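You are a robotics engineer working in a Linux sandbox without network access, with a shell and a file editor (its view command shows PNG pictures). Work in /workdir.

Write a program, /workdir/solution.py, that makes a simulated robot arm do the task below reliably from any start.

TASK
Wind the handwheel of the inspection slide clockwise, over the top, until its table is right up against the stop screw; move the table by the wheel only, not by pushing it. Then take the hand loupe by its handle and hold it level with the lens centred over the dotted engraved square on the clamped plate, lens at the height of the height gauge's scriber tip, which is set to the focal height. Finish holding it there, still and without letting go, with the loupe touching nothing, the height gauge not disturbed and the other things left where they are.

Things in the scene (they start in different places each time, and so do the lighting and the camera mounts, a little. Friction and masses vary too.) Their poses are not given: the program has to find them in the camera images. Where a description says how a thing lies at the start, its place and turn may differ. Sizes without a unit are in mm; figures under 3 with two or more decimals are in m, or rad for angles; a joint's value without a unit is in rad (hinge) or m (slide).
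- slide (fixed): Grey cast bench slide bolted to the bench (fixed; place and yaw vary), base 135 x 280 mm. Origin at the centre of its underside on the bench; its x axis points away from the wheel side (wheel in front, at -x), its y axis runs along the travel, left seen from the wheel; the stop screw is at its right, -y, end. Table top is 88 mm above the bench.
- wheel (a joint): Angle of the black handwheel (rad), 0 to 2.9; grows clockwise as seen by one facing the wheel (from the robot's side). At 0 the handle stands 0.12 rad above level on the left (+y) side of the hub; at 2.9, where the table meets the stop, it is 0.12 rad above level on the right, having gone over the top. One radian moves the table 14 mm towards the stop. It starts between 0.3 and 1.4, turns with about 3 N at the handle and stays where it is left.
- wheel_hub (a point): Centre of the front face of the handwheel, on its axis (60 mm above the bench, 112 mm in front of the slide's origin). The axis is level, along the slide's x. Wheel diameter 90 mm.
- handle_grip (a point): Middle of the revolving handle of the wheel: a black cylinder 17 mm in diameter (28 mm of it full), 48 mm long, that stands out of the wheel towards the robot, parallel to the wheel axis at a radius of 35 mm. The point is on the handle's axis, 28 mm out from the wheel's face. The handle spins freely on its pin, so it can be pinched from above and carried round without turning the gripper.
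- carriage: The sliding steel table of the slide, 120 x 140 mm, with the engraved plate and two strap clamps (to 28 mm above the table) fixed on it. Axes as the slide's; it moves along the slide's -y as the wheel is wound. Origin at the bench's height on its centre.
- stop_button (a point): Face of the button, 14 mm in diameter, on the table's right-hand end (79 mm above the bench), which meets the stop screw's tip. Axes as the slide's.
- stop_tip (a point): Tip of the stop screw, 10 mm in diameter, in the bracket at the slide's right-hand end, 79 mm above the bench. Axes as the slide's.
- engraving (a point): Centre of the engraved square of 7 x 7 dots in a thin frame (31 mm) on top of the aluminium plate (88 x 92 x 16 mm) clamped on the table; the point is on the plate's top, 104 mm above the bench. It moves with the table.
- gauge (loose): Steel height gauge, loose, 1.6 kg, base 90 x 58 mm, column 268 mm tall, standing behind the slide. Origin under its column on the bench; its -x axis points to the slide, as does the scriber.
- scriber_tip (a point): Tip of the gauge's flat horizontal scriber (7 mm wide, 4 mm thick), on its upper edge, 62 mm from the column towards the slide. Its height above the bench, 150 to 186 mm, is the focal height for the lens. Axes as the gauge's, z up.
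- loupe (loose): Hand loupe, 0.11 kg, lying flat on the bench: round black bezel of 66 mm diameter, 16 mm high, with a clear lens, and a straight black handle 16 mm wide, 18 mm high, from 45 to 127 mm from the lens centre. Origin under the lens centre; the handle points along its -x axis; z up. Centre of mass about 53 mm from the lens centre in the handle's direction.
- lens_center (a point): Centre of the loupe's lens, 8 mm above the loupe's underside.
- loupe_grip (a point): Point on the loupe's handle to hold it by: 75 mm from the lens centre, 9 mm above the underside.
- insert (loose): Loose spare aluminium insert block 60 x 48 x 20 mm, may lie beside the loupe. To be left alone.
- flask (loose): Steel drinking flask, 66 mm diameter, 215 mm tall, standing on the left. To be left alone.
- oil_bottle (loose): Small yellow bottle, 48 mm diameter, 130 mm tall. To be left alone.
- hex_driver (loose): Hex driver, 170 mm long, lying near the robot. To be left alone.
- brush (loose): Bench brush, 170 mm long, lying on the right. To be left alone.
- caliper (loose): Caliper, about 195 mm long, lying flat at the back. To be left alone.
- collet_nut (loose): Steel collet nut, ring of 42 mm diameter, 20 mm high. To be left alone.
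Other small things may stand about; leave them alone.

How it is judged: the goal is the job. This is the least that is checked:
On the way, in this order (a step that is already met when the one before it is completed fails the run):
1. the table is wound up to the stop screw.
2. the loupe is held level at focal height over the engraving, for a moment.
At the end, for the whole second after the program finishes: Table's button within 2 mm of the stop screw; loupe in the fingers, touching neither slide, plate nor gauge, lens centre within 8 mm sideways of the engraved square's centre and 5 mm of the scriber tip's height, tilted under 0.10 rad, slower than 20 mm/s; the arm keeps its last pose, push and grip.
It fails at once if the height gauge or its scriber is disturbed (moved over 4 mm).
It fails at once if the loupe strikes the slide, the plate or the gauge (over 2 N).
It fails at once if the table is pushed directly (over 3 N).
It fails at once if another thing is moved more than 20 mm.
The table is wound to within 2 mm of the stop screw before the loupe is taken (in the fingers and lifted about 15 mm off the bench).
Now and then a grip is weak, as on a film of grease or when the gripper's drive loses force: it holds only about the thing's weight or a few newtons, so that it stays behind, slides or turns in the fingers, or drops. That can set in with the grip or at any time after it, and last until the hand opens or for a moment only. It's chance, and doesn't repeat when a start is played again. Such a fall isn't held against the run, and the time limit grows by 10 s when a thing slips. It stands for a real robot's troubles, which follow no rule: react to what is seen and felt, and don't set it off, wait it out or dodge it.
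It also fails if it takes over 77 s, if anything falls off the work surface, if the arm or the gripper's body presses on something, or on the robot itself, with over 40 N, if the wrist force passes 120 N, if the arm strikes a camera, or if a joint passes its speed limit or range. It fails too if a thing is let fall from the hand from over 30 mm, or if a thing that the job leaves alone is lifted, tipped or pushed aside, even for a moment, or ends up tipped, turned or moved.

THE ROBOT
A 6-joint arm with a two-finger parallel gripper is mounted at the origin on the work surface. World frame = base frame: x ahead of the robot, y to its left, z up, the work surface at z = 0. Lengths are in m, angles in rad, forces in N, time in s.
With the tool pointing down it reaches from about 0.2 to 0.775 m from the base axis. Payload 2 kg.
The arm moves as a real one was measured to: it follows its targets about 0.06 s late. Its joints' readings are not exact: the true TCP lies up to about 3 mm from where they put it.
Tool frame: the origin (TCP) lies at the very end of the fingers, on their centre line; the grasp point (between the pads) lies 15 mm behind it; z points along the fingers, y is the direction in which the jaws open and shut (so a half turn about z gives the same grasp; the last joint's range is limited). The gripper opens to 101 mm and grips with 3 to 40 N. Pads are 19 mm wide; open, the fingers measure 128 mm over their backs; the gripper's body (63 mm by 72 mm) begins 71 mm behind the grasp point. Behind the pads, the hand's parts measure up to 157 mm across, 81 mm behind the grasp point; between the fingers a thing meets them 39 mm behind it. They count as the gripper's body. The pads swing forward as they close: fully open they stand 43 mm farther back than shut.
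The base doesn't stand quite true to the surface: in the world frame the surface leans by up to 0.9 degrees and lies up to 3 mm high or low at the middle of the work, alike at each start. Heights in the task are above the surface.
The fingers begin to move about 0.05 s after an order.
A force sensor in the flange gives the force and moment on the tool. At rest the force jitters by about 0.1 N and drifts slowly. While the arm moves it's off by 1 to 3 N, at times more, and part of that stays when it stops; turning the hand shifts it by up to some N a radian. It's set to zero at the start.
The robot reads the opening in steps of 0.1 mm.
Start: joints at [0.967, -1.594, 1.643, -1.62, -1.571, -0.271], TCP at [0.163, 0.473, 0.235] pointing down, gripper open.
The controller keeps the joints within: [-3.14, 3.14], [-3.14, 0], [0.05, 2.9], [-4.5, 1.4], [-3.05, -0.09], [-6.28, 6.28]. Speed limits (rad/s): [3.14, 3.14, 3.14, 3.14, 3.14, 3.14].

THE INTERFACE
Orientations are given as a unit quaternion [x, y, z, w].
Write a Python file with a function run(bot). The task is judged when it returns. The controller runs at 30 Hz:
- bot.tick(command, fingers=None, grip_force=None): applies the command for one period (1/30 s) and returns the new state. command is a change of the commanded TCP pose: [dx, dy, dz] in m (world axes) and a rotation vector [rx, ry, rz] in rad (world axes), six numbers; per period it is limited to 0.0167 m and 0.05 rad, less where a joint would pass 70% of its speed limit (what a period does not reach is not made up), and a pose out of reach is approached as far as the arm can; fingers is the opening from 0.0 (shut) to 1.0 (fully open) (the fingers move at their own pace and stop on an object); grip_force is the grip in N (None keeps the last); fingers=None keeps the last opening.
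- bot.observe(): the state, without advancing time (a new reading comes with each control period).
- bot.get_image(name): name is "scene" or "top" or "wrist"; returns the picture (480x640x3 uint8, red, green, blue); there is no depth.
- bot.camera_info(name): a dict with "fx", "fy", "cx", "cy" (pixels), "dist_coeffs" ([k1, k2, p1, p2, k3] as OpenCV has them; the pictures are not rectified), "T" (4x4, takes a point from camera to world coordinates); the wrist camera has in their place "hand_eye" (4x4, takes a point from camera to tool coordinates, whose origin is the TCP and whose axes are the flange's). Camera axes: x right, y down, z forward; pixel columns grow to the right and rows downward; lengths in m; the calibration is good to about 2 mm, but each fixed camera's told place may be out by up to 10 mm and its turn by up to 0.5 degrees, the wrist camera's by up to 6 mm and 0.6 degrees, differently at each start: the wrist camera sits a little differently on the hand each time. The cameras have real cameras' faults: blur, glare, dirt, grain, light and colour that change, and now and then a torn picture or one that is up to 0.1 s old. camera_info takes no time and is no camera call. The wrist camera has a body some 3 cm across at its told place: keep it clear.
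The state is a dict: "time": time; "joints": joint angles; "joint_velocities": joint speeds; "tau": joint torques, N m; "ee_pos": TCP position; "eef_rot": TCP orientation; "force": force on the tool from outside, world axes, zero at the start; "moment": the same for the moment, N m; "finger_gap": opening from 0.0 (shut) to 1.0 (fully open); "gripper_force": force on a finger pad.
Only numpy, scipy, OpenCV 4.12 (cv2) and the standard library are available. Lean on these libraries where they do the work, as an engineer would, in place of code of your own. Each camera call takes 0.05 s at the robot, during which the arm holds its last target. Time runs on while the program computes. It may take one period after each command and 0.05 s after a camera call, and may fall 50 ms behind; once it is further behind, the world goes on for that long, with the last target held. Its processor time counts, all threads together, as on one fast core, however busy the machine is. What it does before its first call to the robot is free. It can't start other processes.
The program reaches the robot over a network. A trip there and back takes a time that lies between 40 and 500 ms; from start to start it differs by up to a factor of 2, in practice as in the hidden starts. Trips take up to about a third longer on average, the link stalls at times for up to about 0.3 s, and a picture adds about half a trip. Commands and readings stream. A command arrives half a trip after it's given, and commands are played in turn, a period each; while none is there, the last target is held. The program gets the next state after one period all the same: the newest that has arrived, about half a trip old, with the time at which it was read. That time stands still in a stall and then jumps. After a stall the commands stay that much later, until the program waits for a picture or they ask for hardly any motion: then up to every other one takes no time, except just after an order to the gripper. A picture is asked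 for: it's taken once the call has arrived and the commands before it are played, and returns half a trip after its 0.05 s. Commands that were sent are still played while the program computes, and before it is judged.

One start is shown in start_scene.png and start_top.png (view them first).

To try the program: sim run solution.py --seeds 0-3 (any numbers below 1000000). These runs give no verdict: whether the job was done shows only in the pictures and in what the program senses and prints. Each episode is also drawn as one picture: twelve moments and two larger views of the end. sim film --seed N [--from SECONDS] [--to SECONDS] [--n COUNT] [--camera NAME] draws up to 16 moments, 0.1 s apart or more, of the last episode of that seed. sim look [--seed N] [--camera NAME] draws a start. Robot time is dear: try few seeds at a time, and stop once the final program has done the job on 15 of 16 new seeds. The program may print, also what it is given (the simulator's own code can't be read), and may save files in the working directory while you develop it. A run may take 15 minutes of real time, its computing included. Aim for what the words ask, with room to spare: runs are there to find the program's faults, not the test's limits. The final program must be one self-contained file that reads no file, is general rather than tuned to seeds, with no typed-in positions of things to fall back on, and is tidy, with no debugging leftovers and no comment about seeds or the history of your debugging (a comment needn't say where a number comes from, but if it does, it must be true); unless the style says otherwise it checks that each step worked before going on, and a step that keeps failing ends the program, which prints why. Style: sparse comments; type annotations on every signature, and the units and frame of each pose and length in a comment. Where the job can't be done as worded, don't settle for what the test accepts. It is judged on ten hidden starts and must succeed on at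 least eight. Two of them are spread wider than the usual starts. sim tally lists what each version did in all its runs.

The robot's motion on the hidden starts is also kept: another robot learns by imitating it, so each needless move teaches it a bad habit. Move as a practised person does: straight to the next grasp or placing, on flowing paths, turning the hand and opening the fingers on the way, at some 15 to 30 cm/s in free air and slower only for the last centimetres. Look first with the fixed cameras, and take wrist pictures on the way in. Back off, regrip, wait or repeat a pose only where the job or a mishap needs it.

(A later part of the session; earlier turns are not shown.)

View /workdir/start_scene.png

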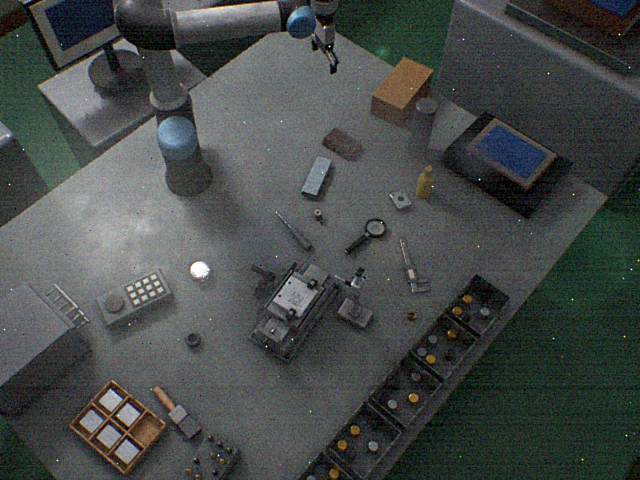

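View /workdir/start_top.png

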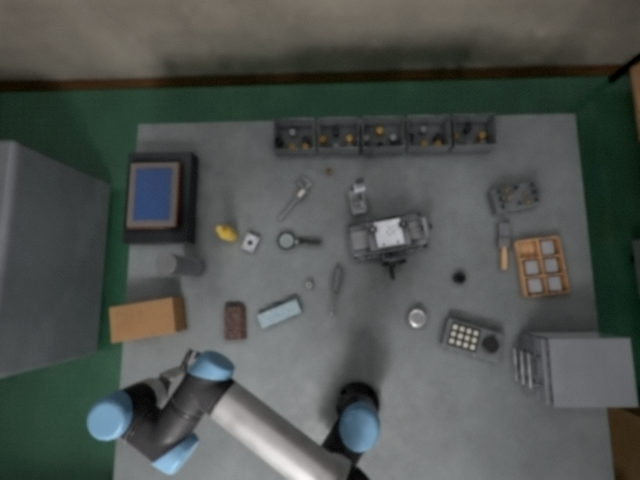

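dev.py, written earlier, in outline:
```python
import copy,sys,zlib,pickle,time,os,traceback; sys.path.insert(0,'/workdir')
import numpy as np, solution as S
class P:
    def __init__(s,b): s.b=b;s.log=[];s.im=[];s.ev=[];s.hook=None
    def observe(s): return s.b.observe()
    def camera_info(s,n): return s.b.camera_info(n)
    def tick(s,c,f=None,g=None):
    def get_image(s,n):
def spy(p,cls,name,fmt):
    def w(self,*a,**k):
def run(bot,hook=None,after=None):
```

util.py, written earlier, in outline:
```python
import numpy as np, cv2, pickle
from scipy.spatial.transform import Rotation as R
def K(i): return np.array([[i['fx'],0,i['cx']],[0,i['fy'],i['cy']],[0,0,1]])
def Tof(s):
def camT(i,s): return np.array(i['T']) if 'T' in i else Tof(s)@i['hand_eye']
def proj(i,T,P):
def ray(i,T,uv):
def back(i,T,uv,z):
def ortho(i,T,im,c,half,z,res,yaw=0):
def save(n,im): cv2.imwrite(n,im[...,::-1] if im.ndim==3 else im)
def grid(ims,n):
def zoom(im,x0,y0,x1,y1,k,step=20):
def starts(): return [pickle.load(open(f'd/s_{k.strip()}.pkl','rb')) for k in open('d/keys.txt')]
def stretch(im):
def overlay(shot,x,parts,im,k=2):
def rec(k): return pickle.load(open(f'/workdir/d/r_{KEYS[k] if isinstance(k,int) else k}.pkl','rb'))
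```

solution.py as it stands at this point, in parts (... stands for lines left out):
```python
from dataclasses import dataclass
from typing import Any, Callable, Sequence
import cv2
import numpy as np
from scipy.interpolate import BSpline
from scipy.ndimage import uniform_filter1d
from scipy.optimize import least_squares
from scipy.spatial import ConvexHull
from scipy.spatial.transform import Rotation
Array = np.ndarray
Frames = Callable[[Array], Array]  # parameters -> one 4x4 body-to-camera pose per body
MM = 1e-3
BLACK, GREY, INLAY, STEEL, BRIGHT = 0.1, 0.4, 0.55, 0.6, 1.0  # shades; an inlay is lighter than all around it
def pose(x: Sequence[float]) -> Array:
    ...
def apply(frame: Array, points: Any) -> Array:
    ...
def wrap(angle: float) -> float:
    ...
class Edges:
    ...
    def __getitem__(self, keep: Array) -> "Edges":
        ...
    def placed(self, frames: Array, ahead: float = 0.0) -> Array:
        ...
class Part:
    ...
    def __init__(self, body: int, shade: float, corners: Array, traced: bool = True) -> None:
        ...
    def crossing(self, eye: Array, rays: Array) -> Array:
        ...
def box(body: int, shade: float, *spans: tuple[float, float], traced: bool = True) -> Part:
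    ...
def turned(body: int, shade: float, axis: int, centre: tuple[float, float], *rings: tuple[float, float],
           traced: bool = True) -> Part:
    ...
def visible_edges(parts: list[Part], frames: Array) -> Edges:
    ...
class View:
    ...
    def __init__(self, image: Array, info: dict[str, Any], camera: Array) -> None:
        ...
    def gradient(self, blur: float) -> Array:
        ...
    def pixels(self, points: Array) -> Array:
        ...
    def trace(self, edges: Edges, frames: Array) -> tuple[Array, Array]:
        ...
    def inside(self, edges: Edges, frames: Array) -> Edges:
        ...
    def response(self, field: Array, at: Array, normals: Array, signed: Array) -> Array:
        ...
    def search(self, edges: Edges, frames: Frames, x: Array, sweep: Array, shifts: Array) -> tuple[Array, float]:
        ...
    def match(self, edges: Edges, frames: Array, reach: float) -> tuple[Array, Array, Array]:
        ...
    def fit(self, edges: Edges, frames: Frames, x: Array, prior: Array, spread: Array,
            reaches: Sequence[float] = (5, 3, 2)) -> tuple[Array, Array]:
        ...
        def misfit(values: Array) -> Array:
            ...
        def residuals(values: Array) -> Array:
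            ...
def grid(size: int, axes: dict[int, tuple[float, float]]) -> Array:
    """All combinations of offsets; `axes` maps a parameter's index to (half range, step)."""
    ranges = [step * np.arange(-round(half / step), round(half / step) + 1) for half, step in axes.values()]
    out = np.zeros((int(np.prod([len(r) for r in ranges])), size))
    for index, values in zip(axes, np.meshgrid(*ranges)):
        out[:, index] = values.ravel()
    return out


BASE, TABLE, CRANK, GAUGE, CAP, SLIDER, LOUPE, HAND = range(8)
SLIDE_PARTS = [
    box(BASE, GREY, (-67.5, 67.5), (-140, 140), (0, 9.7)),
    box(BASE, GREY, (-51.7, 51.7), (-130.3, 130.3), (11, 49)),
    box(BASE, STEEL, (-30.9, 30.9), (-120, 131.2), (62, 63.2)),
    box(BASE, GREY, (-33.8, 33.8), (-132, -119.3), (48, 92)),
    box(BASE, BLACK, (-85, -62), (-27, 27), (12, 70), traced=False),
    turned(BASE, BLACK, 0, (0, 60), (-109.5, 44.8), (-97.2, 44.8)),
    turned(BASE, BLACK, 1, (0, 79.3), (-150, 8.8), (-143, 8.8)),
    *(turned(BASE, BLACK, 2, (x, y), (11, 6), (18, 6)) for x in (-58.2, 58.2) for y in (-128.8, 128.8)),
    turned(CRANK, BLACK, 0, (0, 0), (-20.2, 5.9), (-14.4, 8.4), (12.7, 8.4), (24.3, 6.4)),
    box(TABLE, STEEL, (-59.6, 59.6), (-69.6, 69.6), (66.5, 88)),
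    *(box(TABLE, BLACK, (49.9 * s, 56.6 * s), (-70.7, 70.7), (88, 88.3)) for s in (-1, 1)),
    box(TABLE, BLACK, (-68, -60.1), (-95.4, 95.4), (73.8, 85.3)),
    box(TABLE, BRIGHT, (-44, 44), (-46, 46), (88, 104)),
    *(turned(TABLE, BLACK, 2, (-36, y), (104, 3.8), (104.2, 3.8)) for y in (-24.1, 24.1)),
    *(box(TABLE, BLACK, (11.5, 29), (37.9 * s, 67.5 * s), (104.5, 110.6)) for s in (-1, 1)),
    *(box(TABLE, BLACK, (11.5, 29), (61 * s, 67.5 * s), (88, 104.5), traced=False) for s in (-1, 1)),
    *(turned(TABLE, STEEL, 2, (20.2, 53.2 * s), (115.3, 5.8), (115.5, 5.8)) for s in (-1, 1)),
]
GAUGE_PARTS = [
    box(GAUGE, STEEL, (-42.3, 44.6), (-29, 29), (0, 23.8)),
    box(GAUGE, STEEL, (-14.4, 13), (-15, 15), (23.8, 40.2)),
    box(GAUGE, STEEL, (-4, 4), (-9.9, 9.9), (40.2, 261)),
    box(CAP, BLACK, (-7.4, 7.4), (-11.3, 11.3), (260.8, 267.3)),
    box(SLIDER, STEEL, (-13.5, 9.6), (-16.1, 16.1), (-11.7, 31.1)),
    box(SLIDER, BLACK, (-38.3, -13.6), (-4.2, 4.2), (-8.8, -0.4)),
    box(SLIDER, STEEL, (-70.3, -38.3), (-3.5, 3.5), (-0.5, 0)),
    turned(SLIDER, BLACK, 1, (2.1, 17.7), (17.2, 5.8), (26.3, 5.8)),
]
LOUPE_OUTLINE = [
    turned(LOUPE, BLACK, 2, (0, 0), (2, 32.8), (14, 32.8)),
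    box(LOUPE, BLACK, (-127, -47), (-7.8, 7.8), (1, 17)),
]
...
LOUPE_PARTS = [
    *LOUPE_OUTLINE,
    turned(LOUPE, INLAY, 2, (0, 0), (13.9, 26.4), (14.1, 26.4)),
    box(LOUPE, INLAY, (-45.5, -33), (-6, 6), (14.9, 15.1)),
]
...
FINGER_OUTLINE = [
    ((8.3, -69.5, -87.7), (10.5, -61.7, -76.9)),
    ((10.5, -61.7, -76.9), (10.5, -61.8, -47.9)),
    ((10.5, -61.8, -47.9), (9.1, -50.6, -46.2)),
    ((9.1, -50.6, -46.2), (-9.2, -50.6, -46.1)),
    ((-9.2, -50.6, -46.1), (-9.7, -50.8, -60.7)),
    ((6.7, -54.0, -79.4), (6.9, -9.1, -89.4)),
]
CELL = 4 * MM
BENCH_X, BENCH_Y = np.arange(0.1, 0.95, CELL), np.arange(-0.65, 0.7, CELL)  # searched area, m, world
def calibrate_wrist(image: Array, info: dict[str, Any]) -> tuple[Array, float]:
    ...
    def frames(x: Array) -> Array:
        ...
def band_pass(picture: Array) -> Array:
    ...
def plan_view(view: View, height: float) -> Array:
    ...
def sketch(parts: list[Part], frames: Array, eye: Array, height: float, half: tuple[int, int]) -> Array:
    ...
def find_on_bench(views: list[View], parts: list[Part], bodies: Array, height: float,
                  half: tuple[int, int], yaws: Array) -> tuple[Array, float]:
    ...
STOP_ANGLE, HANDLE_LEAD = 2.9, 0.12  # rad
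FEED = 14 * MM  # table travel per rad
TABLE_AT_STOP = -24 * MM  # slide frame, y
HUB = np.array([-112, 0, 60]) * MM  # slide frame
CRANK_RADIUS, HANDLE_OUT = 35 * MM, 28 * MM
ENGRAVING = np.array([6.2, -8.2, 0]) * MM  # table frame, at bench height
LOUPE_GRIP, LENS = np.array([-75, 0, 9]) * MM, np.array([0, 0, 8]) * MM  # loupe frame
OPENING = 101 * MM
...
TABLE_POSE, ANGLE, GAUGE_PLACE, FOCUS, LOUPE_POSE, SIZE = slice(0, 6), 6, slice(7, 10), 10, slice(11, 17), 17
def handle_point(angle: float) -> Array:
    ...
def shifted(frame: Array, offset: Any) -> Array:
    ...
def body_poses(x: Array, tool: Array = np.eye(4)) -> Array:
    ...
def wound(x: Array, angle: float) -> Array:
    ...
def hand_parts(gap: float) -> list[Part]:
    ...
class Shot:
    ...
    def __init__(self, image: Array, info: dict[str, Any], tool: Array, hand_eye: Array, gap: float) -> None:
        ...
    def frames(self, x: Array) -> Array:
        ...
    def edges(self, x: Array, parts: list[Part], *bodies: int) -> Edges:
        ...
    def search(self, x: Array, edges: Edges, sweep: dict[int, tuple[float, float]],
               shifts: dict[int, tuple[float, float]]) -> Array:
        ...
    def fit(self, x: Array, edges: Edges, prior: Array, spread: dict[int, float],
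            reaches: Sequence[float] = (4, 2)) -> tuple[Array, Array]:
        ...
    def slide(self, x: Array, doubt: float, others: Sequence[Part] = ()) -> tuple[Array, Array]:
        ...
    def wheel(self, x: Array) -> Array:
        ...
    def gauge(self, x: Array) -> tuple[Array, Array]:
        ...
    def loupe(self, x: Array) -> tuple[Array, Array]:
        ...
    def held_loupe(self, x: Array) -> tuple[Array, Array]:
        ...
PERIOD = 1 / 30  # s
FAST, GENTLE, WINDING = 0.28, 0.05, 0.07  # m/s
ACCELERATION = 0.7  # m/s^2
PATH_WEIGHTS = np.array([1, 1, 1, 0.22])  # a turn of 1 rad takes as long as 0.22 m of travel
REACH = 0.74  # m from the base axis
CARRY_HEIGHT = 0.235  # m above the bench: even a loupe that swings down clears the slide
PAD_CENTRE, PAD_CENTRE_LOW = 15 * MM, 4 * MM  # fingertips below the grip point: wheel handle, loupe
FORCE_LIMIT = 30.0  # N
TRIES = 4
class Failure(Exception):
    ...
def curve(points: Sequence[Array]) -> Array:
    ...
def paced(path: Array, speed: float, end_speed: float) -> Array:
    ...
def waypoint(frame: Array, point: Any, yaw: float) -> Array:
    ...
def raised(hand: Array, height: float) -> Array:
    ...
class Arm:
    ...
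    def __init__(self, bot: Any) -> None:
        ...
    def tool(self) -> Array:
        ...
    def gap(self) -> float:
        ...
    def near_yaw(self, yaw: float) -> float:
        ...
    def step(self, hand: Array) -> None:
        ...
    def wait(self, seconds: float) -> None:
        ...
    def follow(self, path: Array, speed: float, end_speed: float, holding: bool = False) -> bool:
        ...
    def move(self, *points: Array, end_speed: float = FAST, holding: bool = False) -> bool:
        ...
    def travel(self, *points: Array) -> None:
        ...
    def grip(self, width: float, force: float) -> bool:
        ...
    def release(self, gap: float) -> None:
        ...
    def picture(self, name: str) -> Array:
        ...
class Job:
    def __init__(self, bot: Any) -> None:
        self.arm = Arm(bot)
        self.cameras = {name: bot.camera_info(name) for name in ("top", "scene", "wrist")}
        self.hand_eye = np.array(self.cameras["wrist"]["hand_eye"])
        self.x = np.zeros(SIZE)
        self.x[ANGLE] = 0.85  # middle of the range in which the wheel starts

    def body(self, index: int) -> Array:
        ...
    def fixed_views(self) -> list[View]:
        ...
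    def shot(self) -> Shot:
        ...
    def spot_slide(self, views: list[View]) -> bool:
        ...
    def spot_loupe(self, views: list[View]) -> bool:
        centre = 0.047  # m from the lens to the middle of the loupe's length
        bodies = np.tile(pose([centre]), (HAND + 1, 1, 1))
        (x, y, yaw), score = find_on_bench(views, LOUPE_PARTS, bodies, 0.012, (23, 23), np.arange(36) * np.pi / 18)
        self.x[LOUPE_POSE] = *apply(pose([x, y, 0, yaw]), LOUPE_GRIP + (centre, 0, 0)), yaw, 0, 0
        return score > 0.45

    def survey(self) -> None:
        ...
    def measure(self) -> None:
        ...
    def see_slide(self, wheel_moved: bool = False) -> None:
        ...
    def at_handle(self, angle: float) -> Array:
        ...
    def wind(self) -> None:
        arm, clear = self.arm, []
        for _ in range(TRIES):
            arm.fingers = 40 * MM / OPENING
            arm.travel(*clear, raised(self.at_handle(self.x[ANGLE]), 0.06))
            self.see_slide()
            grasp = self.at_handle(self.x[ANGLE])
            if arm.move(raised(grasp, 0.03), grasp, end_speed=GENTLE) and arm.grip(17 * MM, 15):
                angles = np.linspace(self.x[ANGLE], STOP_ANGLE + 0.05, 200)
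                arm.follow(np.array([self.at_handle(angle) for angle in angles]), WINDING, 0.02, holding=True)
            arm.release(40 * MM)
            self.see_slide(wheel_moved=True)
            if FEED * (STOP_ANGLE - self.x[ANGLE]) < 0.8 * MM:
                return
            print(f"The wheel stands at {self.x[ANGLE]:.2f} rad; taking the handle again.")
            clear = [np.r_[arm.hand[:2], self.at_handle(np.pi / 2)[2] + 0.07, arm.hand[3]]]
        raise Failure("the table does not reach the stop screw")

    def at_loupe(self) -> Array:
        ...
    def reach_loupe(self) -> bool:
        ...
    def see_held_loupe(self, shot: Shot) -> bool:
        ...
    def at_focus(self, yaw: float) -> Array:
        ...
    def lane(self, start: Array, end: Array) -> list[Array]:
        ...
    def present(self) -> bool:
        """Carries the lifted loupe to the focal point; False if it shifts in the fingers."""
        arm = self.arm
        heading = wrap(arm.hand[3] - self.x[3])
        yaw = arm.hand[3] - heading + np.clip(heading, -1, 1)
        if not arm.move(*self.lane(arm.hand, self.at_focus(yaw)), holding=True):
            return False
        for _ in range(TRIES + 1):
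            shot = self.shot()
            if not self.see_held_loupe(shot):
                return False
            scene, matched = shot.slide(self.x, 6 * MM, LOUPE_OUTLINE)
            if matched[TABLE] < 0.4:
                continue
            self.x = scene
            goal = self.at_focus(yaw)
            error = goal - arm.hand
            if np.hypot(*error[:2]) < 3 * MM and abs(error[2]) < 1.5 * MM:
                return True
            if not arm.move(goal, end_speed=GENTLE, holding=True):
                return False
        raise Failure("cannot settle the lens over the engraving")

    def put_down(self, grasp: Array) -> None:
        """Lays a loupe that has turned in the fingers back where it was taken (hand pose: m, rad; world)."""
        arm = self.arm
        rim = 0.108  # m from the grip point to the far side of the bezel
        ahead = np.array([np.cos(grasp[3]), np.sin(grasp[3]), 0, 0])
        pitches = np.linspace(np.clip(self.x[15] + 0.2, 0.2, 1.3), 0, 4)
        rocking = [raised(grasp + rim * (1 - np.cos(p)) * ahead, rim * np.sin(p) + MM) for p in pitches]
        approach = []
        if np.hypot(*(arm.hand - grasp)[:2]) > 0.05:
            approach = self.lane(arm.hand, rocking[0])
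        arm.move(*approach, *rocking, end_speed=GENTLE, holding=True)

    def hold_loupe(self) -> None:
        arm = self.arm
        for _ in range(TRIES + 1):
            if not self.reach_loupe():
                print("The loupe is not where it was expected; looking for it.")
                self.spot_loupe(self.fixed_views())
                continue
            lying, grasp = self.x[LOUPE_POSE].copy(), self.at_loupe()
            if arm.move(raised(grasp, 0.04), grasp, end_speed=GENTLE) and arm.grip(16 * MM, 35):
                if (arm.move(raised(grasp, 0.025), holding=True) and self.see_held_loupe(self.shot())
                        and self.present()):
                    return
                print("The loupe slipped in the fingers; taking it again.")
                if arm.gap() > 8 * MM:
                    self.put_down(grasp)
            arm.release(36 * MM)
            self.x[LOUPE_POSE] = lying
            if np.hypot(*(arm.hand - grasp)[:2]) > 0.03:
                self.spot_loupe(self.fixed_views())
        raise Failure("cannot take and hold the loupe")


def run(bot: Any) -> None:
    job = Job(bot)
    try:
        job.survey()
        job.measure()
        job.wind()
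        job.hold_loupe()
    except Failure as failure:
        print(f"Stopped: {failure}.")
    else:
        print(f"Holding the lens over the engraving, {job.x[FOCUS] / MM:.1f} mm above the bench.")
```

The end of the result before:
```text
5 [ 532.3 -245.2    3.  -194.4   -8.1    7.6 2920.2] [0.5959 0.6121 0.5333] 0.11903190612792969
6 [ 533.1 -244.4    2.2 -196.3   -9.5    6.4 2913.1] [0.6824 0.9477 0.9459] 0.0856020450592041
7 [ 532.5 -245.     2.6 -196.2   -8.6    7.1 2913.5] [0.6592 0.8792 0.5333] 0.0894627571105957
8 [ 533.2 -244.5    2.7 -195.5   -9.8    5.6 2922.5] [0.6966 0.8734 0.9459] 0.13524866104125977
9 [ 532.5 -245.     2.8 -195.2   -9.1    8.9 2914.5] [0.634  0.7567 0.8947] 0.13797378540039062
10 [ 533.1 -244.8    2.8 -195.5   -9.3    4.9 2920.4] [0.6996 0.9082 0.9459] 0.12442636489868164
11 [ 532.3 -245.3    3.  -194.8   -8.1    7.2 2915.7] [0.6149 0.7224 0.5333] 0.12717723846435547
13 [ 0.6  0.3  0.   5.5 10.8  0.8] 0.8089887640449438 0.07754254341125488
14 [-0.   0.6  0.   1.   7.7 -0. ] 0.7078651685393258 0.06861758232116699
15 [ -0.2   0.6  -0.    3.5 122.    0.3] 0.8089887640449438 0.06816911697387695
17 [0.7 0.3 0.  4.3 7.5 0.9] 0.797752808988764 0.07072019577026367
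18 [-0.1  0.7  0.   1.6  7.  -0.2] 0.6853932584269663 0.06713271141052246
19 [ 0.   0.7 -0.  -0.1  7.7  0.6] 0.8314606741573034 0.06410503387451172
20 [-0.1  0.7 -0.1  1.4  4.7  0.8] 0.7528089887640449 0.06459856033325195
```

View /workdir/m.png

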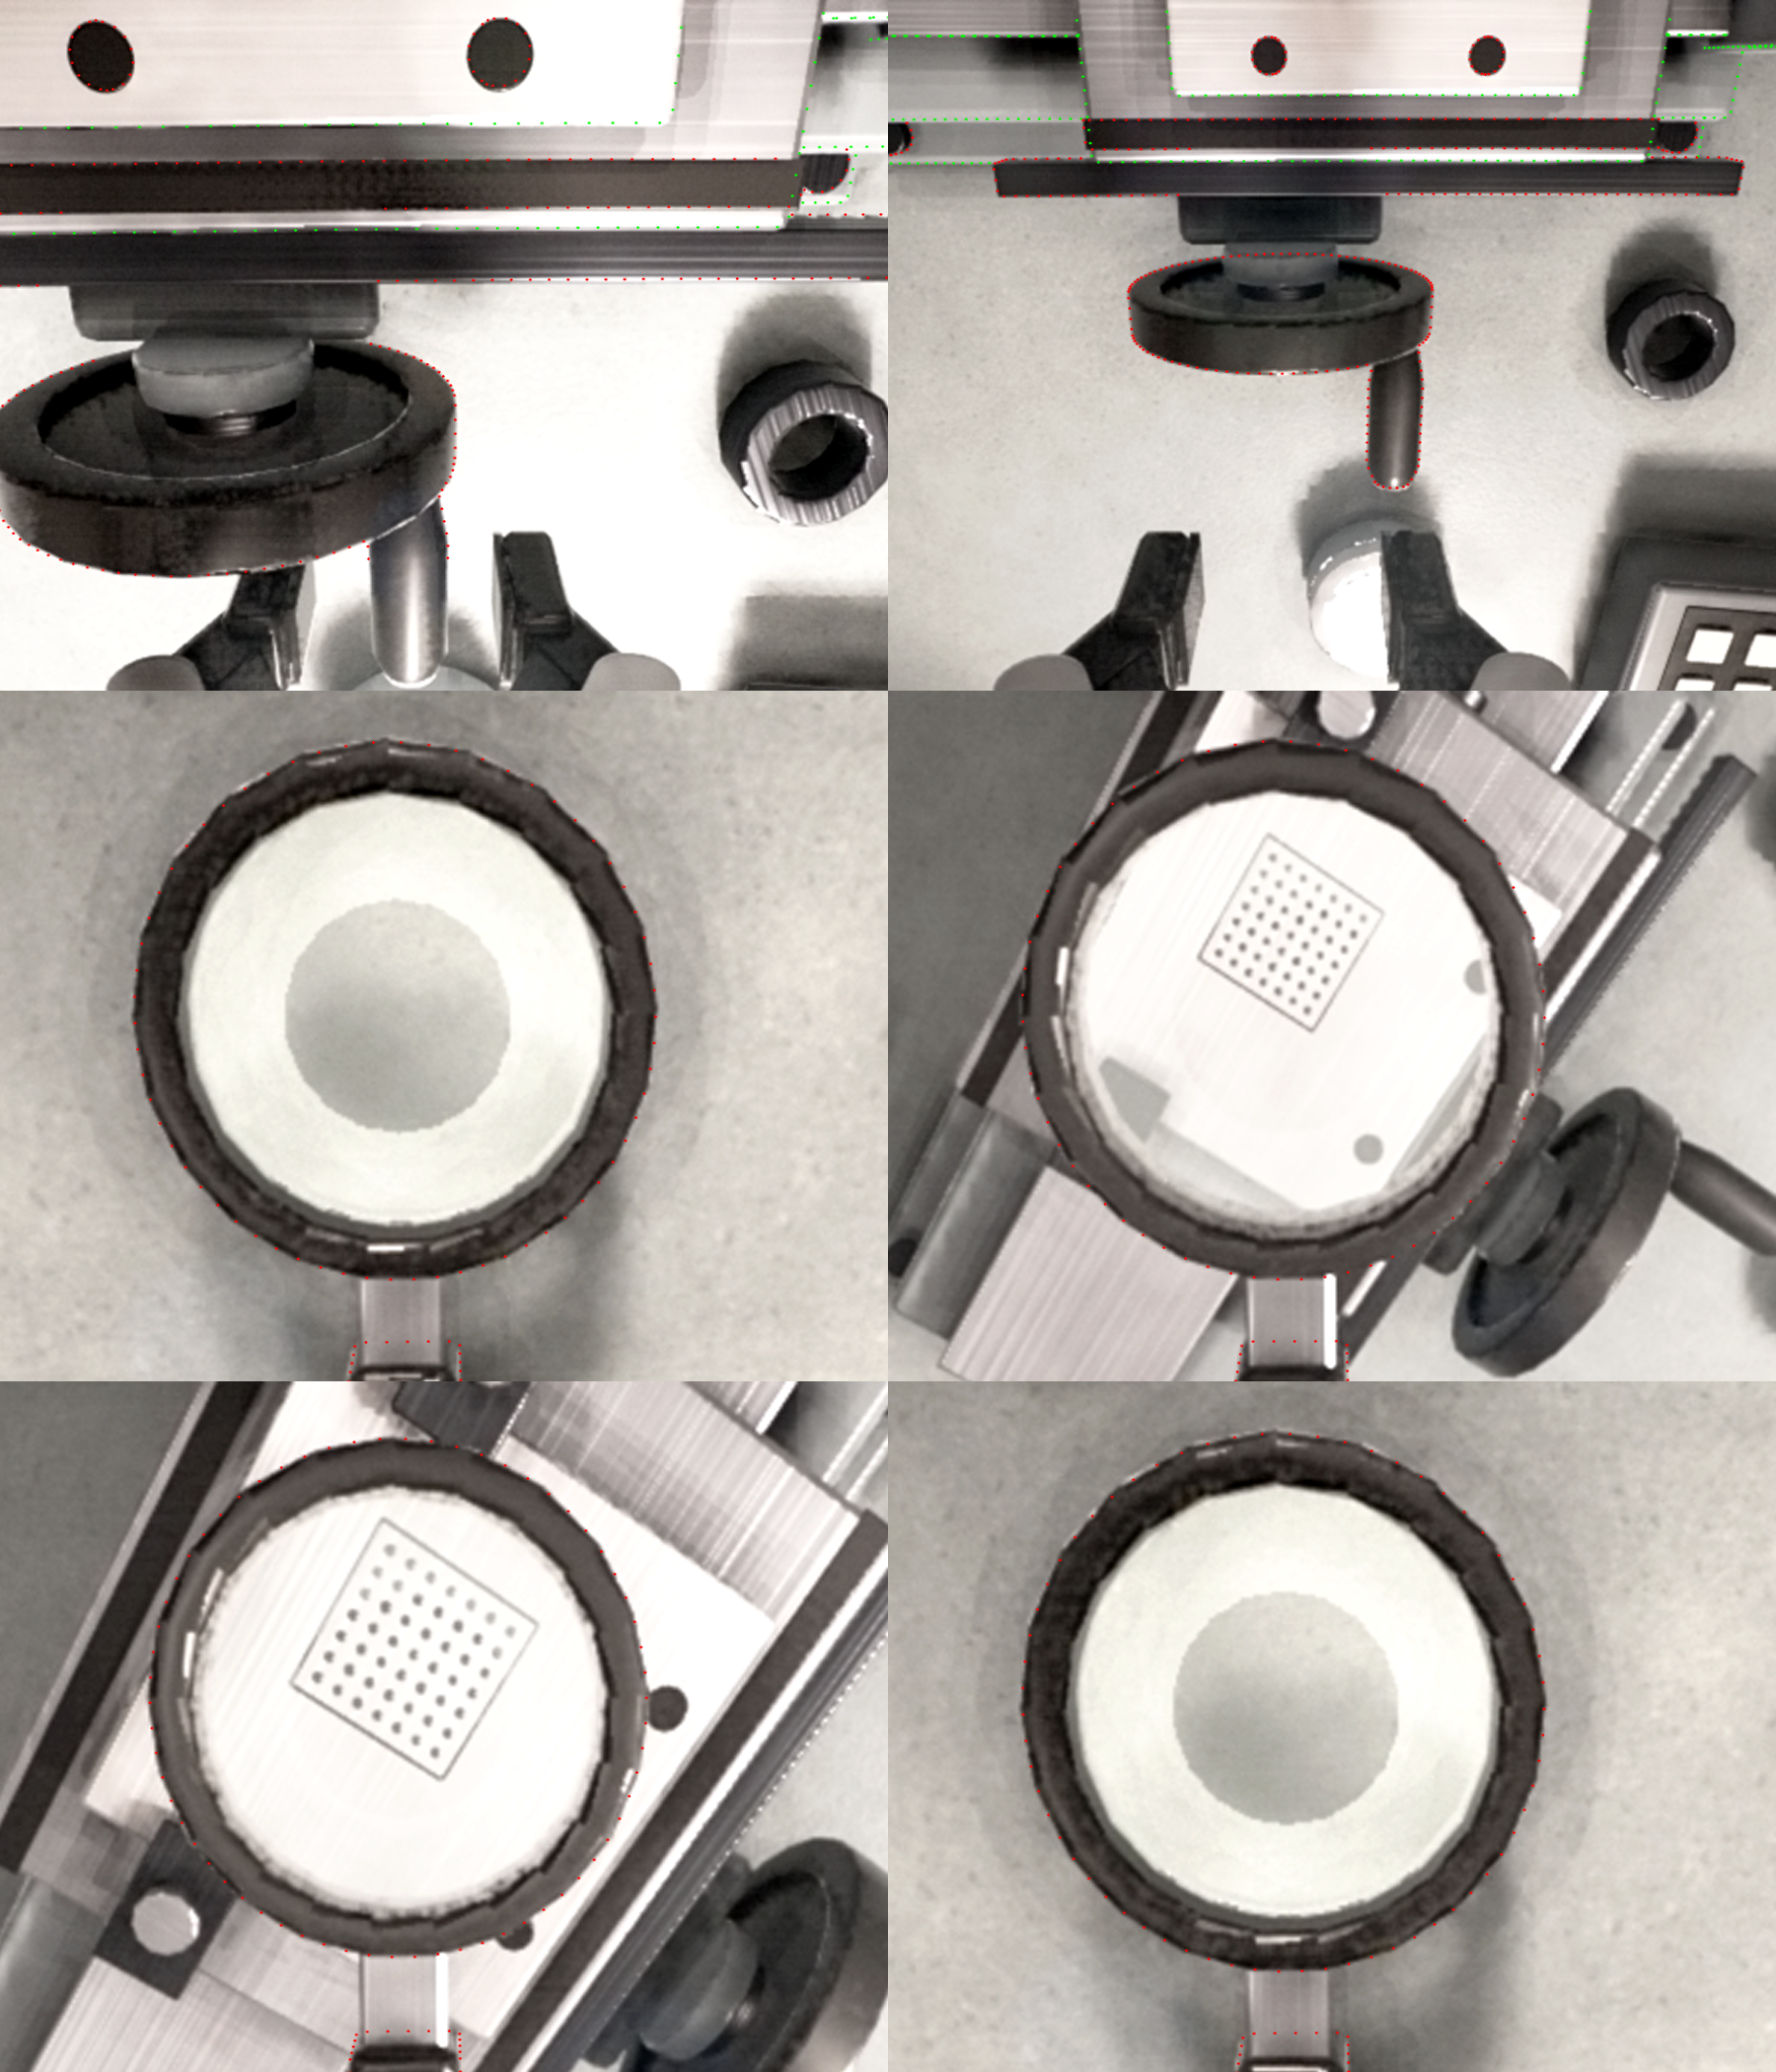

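```bash
cd /workdir; python3 - <<'E'
t=open('solution.py').read()
t=t.replace("arm.grip(17 * MM, 15)","arm.grip(17 * MM, 12)").replace("STOP_ANGLE + 0.05, 200","STOP_ANGLE + 0.025, 200")
t=t.replace("box(LOUPE, BLACK, (-127, -47), (-7.8, 7.8), (1, 17))","box(LOUPE, BLACK, (-127, -47), (-7.8, 7.8), (9, 17))")
t=t.replace('''        for _ in range(TRIES + 1):
            shot = self.shot()
            if not self.see_held_loupe(shot):''','''        for _ in range(2 * TRIES):
            shot, pitch, gap = self.shot(), self.x[15], arm.gap()
            if not self.see_held_loupe(shot):''')
t=t.replace('''            if np.hypot(*error[:2]) < 3 * MM and abs(error[2]) < 1.5 * MM:
                return True
            if not arm.move(goal, end_speed=GENTLE, holding=True):
                return False
''','''            if np.hypot(*error[:2]) < 3 * MM and abs(error[2]) < 2 * MM:
                arm.wait(PERIOD)
                if abs(self.x[15] - pitch) < 0.02 and abs(arm.gap() - gap) < 0.25 * MM:
                    return True
            elif not arm.move(goal, end_speed=GENTLE, holding=True):
                return False
''')
a=t.index("        approach = []\n");b=t.index("def run(")
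t=t[:a]+'''        if np.hypot(*(arm.hand - grasp)[:2]) > 0.03:
            arm.move(*self.lane(arm.hand, rocking[0]), rocking[0], holding=True)
        else:
            rocking = [point for point in rocking if point[2] < arm.hand[2]]
        if arm.gap() > 8 * MM and rocking:
            arm.force = 8.0  # light enough for the bench to turn the loupe flat
            arm.move(*rocking, end_speed=GENTLE, holding=True)

    def find_lost_loupe(self) -> None:
        print("The loupe is not where it was; looking for it.")
        if not self.spot_loupe(self.fixed_views()):
            self.arm.travel(np.r_[self.arm.hand[:2], 0.3, self.arm.hand[3]], np.r_[self.start[:2], 0.3, self.arm.hand[3]])
            if not self.spot_loupe(self.fixed_views()):
                raise Failure("the loupe is nowhere on the bench")

    def hold_loupe(self) -> None:
        arm = self.arm
        for _ in range(TRIES + 1):
            if not self.reach_loupe():
                self.find_lost_loupe()
                continue
            lying, grasp = self.x[LOUPE_POSE].copy(), self.at_loupe()
            if arm.move(raised(grasp, 0.04), grasp, end_speed=GENTLE) and arm.grip(15 * MM, 35):
                if (arm.move(raised(grasp, 0.025), holding=True) and self.see_held_loupe(self.shot())
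                        and self.present()):
                    return
                print("The loupe slipped in the fingers; taking it again.")
                if arm.gap() > 8 * MM:
                    self.put_down(grasp)
            arm.release(36 * MM)
            self.x[LOUPE_POSE] = lying
            if np.linalg.norm((arm.hand - grasp)[:3]) > 0.06:
                self.find_lost_loupe()
        raise Failure("cannot take and hold the loupe")


'''+t[b:]
t=t.replace("return score > 0.45","return score > 0.55").replace("        self.x = np.zeros(SIZE)\n","        self.start = self.arm.hand.copy()\n        self.x = np.zeros(SIZE)\n")
open('solution.py','w').write(t)
E
cat > dev_touch.py <<'E'
import sys; sys.path.insert(0,'/workdir')
import dev,numpy as np,solution as S
def after(p,j):
    a=j.arm;z0=a.hand[2];g=j.body(S.GAUGE);yaw=a.near_yaw(j.x[3]+j.x[9])
    over=np.r_[S.apply(g,(-0.090-0.075,0,0))[:2],z0+.03,yaw]
    a.travel(S.raised(a.hand,.03));a.travel(over);a.travel(S.raised(over,-.016));a.wait(.5)
    f0=np.mean([l[3]['force'] for l in p.log[-8:]],0);out=[]
    for k in range(130):
        a.step(S.raised(a.hand,-.0001));dz=(a.state['ee_pos'][2]-z0)*1e3;f=a.state['force'][2]-f0[2]
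        if k%10==0 or f>.5: print(f'dz {dz:.2f} F {f:.2f}',flush=True)
        if f>1.2: break
    a.travel(over)
def run(bot): dev.run(bot,after=after)
E
sim run dev_touch.py --seeds 1,5,12
```

```text
seed 1: ran (27.97 s, 1.13 s of it while the program computed)
  peaks (forces smoothed over 0.04 s; joint_speed as a share of its limit): {'wrist_N': 16.6, 'joint_speed': 0.39}
  printed:
      4.2 slide [ 542.9 -235.9    1.4    6.5   -9.5   -1.5 1179.2] [0.71 0.84 0.98]
      4.5 gauge [144.1  83.1 119.  173.4] [0.57 1.   0.61]
      6.9 slide [ 541.7 -236.2    3.     4.2   -6.9   -1.  1161. ] [0.6  0.57 0.85]
     10.0 slide [ 541.2 -260.9    3.5    4.7   -5.7   -1.1 2901.1] [0.51 0.54 0.53]
     13.5 loupe [506.6 318.1   7.9 878.2   0.    0. ] 0.72
     15.8 held_loupe [505.8 317.4  32.9 877.7   2.9   1.5] 0.90
     19.6 held_loupe [ 498.6 -326.5  242.   878.5    0.1    0.1] 0.82
     19.6 slide [ 542.3 -261.1    2.7    6.5   -8.3   -3.5 2921. ] [0.57 0.75 0.94]
     20.9 held_loupe [ 499.3 -326.5  177.1  880.2   -1.4    1. ] 0.89
     20.9 slide [ 541.8 -261.3    2.8    6.6   -8.1   -4.5 2921.1] [0.52 0.64 0.97]
    Holding the lens over the engraving, 173.4 mm above the bench.
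    dz 14.00 F -0.03
    dz 13.26 F 0.03
    dz 12.25 F 0.13
    dz 11.24 F 0.29
    dz 10.26 F 0.02
    dz 9.27 F 0.08
    dz 8.89 F 0.79
    dz 8.69 F 0.55
    dz 8.61 F 1.10
    dz 8.56 F 0.77
    dz 8.42 F 0.93
    dz 8.33 F 1.22
    key 1070bc3b
seed 5: ran (38.83 s, 0.99 s of it while the program computed)
  peaks (forces smoothed over 0.04 s; joint_speed as a share of its limit): {'wrist_N': 16.87, 'joint_speed': 0.44}
  printed:
      4.1 slide [ 598.2   -6.6   -1.1  -87.2   -3.3    3.7 1400.4] [0.61 0.86 0.95]
      4.3 gauge [ 137.8   55.9 -178.2  151.4] [0.44 1.   0.76]
      6.7 slide [ 597.8   -6.2    0.2  -88.9   -0.2    0.7 1409.6] [0.61 0.82 0.87]
      9.9 slide [ 596.   -28.1    0.7  -90.7   -0.1    3.2 2893.9] [0.63 0.63 0.67]
     13.7 loupe [ 593.9  320.5    7.7 3478.4    0.     0. ] 0.82
     16.0 held_loupe [  594.    320.4    32.7 -2802.7    10.7     0.2] 0.94
     19.2 held_loupe [  566.4    28.9   240.2 -1087.2   177.4     0.1] 0.83
    The loupe slipped in the fingers; taking it again.
     24.2 loupe [ 594.1  321.4    7.3 3476.5    0.     0. ] 0.81
     26.5 held_loupe [  594.1   321.3    32.2 -2803.1     4.5    -0. ] 0.94
     29.9 held_loupe [  566.5    29.1   240.4 -1087.1     8.7     0.2] 0.81
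     29.9 slide [ 596.2  -24.7   -0.2  -86.7    0.4    4.6 2915.2] [0.66 0.86 0.95]
     31.3 held_loupe [  566.7    32.4   152.6 -1088.8     5.3     0.5] 0.92
     31.4 slide [ 596.2  -26.     0.3  -86.6   -1.5    3.6 2922. ] [0.63 0.7  0.97]
    Holding the lens over the engraving, 151.4 mm above the bench.
    dz 14.03 F 0.09
    dz 13.36 F 0.03
    dz 12.39 F -0.56
    dz 11.36 F -0.16
    dz 10.41 F 0.24
    dz 9.39 F -0.40
    dz 8.40 F -0.15
    dz 8.08 F 0.67
    dz 7.96 F 0.95
    dz 7.87 F 0.53
    dz 7.78 F 0.77
    dz 7.69 F 0.90
    dz 7.61 F 0.81
    dz 7.52 F 1.01
    dz 7.44 F 1.24
    key 76b3bda4
seed 12: ran (29.31 s, 1.14 s of it while the program computed)
  peaks (forces smoothed over 0.04 s; joint_speed as a share of its limit): {'wrist_N': 21.03, 'joint_speed': 0.43}
  printed:
      4.1 slide [ 590.3  -14.7   -0.3 -132.    -2.7    4.6 1250.6] [0.6  0.84 1.  ]
      4.3 gauge [ 141.9   45.1 -151.3  182.1] [0.43 1.   0.75]
      6.7 slide [ 590.8  -14.7    0.4 -132.8   -1.3    5.6 1244.5] [0.62 0.86 0.87]
      9.9 slide [ 587.9  -39.     1.1 -133.5   -2.9    5.2 2908.6] [0.69 0.65 0.53]
     13.9 loupe [ 479.6  452.     7.3 2805.3    0.     0. ] 0.89
     16.2 held_loupe [ 480.   451.4   32.3 2805.8    5.     0.9] 0.95
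     20.1 held_loupe [ 543.9 -106.   241.   867.8    5.8    0.4] 0.86
     20.1 slide [ 588.4  -38.1    1.  -130.8   -1.6    3.4 2917.8] [0.68 0.75 1.  ]
     21.3 held_loupe [ 544.5 -104.7  184.4  866.     5.2    0.5] 0.79
     21.4 slide [ 588.2  -38.6    1.3 -130.8   -1.9    2.  2922.4] [0.66 0.78 0.94]
    Holding the lens over the engraving, 182.1 mm above the bench.
    dz 13.98 F -0.33
    dz 13.26 F -0.38
    dz 12.24 F -0.70
    dz 11.22 F -0.49
    dz 10.21 F -0.02
    dz 9.25 F -0.25
    dz 8.24 F -0.35
    dz 7.39 F 0.52
    dz 7.30 F 0.50
    dz 7.21 F 0.78
    dz 7.13 F 0.79
    dz 7.03 F 0.87
    dz 6.95 F 0.68
    dz 6.86 F 0.84
    dz 6.74 F 0.99
    dz 6.66 F 0.93
    dz 6.59 F 1.13
    dz 6.51 F 1.29
    key 2484f22f
seed 1 drawn, picture: /workdir/pics/film_31_1.png
seed 5 drawn, picture: /workdir/pics/film_31_5.png
seed 12 drawn, picture: /workdir/pics/film_31_12.png
3 run
```

```bash
cd /workdir; cat >> util.py <<'E'
def grips(D):
    last=None
    for c,f,g,s in D['log']:
        v=(s['finger_gap']*101,s['gripper_force'])
        if f==0 and v[0]<17.5 and (last is None or abs(v[0]-last[0])>.15 or abs(v[1]-last[1])>2.5): print(f"  {s['time']:.2f} gap {v[0]:.1f} F {v[1]:.1f} g {g} v {np.linalg.norm(c[:3])*30:.2f}");last=v
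E
python3 -c "
from util import *
for k in (5,1,12): print(k);grips(rec(k))
dump(rec(5),19,24,4)
"
```

```text
5
  7.94 gap 16.2 F 14.2 g 12 v 0.00
  14.97 gap 16.2 F 0.1 g 35 v 0.00
  15.01 gap 14.3 F 31.9 g 35 v 0.00
  18.28 gap 14.9 F 23.4 g 35 v 0.17
  18.32 gap 15.5 F 8.0 g 35 v 0.17
  18.35 gap 13.7 F 38.6 g 35 v 0.16
  22.11 gap 15.2 F 10.2 g 8.0 v 0.02
  22.14 gap 15.4 F 10.7 g 8.0 v 0.04
  25.49 gap 17.2 F 1.2 g 35 v 0.00
  25.51 gap 15.4 F 13.2 g 35 v 0.00
  25.56 gap 14.3 F 32.4 g 35 v 0.00
1
  8.05 gap 16.3 F 12.8 g 12 v 0.00
  9.42 gap 16.3 F 15.6 g 12 v 0.00
  14.77 gap 14.8 F 22.1 g 35 v 0.00
  14.81 gap 14.3 F 31.6 g 35 v 0.00
12
  7.99 gap 16.2 F 11.7 g 12 v 0.00
  8.32 gap 16.2 F 14.4 g 12 v 0.07
  15.22 gap 14.8 F 22.0 g 35 v 0.00
  15.27 gap 14.3 F 32.1 g 35 v 0.00
19.21 [566.5  28.9 236.3] [ 0. -0.  0.] F [ 3.2 -3.  -1. ] M [-0.165 -0.208 -0.175] gap 13.7 38.6 0.0
19.35 [566.5  29.  236.3] [-0.1  0.8  0. ] F [ 3.6 -3.1 -1. ] M [-0.174 -0.22  -0.171] gap 13.7 38.6 0.0
19.48 [566.2  30.6 236.3] [-0.5  2.6  0. ] F [ 3.6 -3.4 -0.9] M [-0.181 -0.22  -0.188] gap 13.7 38.6 0.0
19.61 [565.   37.1 236.3] [-0.8  4.6  0. ] F [ 3.5 -4.1 -1.2] M [-0.287 -0.244 -0.211] gap 13.7 38.6 0.0
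19.75 [562.5  51.1 236.3] [-1.   5.7  0. ] F [ 3.9 -5.5 -1.2] M [-0.393 -0.241 -0.198] gap 13.7 38.6 0.0
19.87 [559.2  68.8 236.3] [-1.   5.7  0. ] F [ 2.9 -4.5 -0.1] M [-0.297 -0.206 -0.207] gap 13.7 38.6 0.0
20.02 [554.5  94.6 236.3] [-0.8  5.7  0. ] F [ 2.9 -5.6 -0.6] M [-0.271 -0.178 -0.221] gap 13.7 38.6 0.0
20.14 [550.9 116.1 236.4] [-0.3  5.7  0. ] F [ 2.1 -5.6 -1.8] M [-0.276 -0.143 -0.215] gap 13.7 38.6 0.0
20.28 [548.5 140.3 236.4] [0.1 5.7 0. ] F [ 1.7 -5.3 -2. ] M [-0.301 -0.14  -0.235] gap 13.7 38.6 0.0
20.42 [548.2 163.2 236.4] [0.6 5.7 0. ] F [ 1.8 -5.5 -2.1] M [-0.295 -0.1   -0.225] gap 13.7 38.6 0.0
20.54 [549.5 184.4 236.4] [1.1 5.6 0. ] F [ 1.7 -5.1 -0.5] M [-0.311 -0.113 -0.234] gap 13.7 38.6 0.0
20.68 [552.7 207.  236.4] [1.5 5.5 0. ] F [ 0.7 -6.8 -1.8] M [-0.317 -0.061 -0.225] gap 13.7 38.6 0.0
20.82 [558.1 230.7 236.4] [ 1.8  5.5 -0.8] F [ 0.1 -6.7 -2.5] M [-0.324 -0.07  -0.224] gap 13.7 38.6 0.0
20.95 [564.9 252.7 235.5] [ 1.7  5.  -3.7] F [ 0.9 -5.9  0.4] M [-0.314 -0.049 -0.22 ] gap 13.7 38.6 0.0
21.08 [572.1 273.8 227. ] [ 1.3  3.8 -6.6] F [ 0.3 -5.2  1. ] M [-0.28  -0.052 -0.213] gap 13.7 38.6 0.0
21.21 [577.7 290.7 207.8] [ 0.8  2.4 -8.3] F [ 0.7 -4.8  0.7] M [-0.237 -0.081 -0.195] gap 13.7 38.6 0.0
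21.34 [582.  303.5 177.9] [ 0.5  1.4 -9. ] F [ 1.2 -3.5  1.6] M [-0.238 -0.068 -0.178] gap 13.7 38.6 0.0
21.48 [584.5 311.3 143.2] [ 0.2  0.7 -8.9] F [ 0.2 -4.9 -0.7] M [-0.242 -0.061 -0.162] gap 13.7 38.6 0.0
21.60 [585.9 315.5 109.1] [ 0.1  0.2 -6.5] F [-0.8 -4.7  0.4] M [-0.272 -0.072 -0.168] gap 13.7 38.6 0.0
21.73 [586.3 317.4  76.2] [ 0.   0.  -3.4] F [-0.5 -4.4 -1.2] M [-0.261 -0.031 -0.171] gap 13.7 38.6 0.0
21.88 [586.4 317.9  53.7] [ 0.   0.  -0.6] F [-0.  -4.3 -1.5] M [-0.27  -0.046 -0.168] gap 13.7 38.6 0.0
22.01 [586.5 317.9  45.1] [0. 0. 0.] F [-0.3 -5.  -1.1] M [-0.284 -0.033 -0.166] gap 13.7 38.6 0.0
22.14 [586.6 318.   44.3] [ 0.4  0.1 -1.2] F [-0.8 -4.6 -0.4] M [-0.297  0.034 -0.157] gap 15.4 10.7 0.0
22.27 [587.2 318.2  43.2] [ 0.9  0.3 -3.5] F [-0.8 -4.4  0.3] M [-0.292  0.011 -0.155] gap 15.4 10.7 0.0
22.42 [590.1 319.2  33.3] [ 0.4  0.1 -3.1] F [-0.2 -4.6  0.2] M [-0.283 -0.03  -0.168] gap 15.4 10.7 0.0
22.54 [592.5 320.   19.8] [ 0.1  0.  -1.9] F [ 0.1 -5.2 -0.1] M [-0.294 -0.01  -0.158] gap 15.4 10.8 0.0
22.68 [593.6 320.4   9. ] [ 0.   0.  -0.2] F [-0.2 -4.4  0.5] M [-0.292 -0.009 -0.164] gap 15.4 10.9 0.0
22.82 [594.3 320.7   5.8] [0. 0. 0.] F [-4.8 -6.  15.8] M [-0.821  1.398 -0.176] gap 15.7 9.0 0.36
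22.95 [594.  320.6   5.1] [0. 0. 0.] F [-0.6 -4.4  0.4] M [-0.301  0.019 -0.175] gap 23.8 0.0 0.36
23.02 [593.9 320.5   4.8] [0.  0.  0.8] F [-0.3 -4.7  0.4] M [-0.294  0.011 -0.159] gap 32.3 0.0 0.36
23.22 [593.9 320.5   5.2] [0.  0.  3.7] F [-0.7 -4.5  0.2] M [-0.294 -0.001 -0.169] gap 35.9 0.0 0.36
23.35 [593.7 320.4  11.6] [0.  0.  6.6] F [-0.7 -4.9 -1.1] M [-0.273  0.014 -0.16 ] gap 35.9 0.0 0.36
23.48 [593.7 320.4  30.1] [0.  0.  5.7] F [-0.6 -4.3 -0.9] M [-0.275  0.021 -0.166] gap 35.9 0.0 0.36
23.62 [594.  320.6  56.8] [0.  0.  2.6] F [-1.7 -4.9 -0.1] M [-0.266  0.03  -0.16 ] gap 35.9 0.0 0.36
23.75 [594.2 320.6  76.4] [0.  0.  0.3] F [-0.6 -5.2 -0.1] M [-0.283  0.009 -0.168] gap 35.9 0.0 0.36
23.88 [594.2 320.6  83.6] [0. 0. 0.] F [-0.4 -4.3 -0.4] M [-0.268  0.037 -0.165] gap 35.9 0.0 0.36
```

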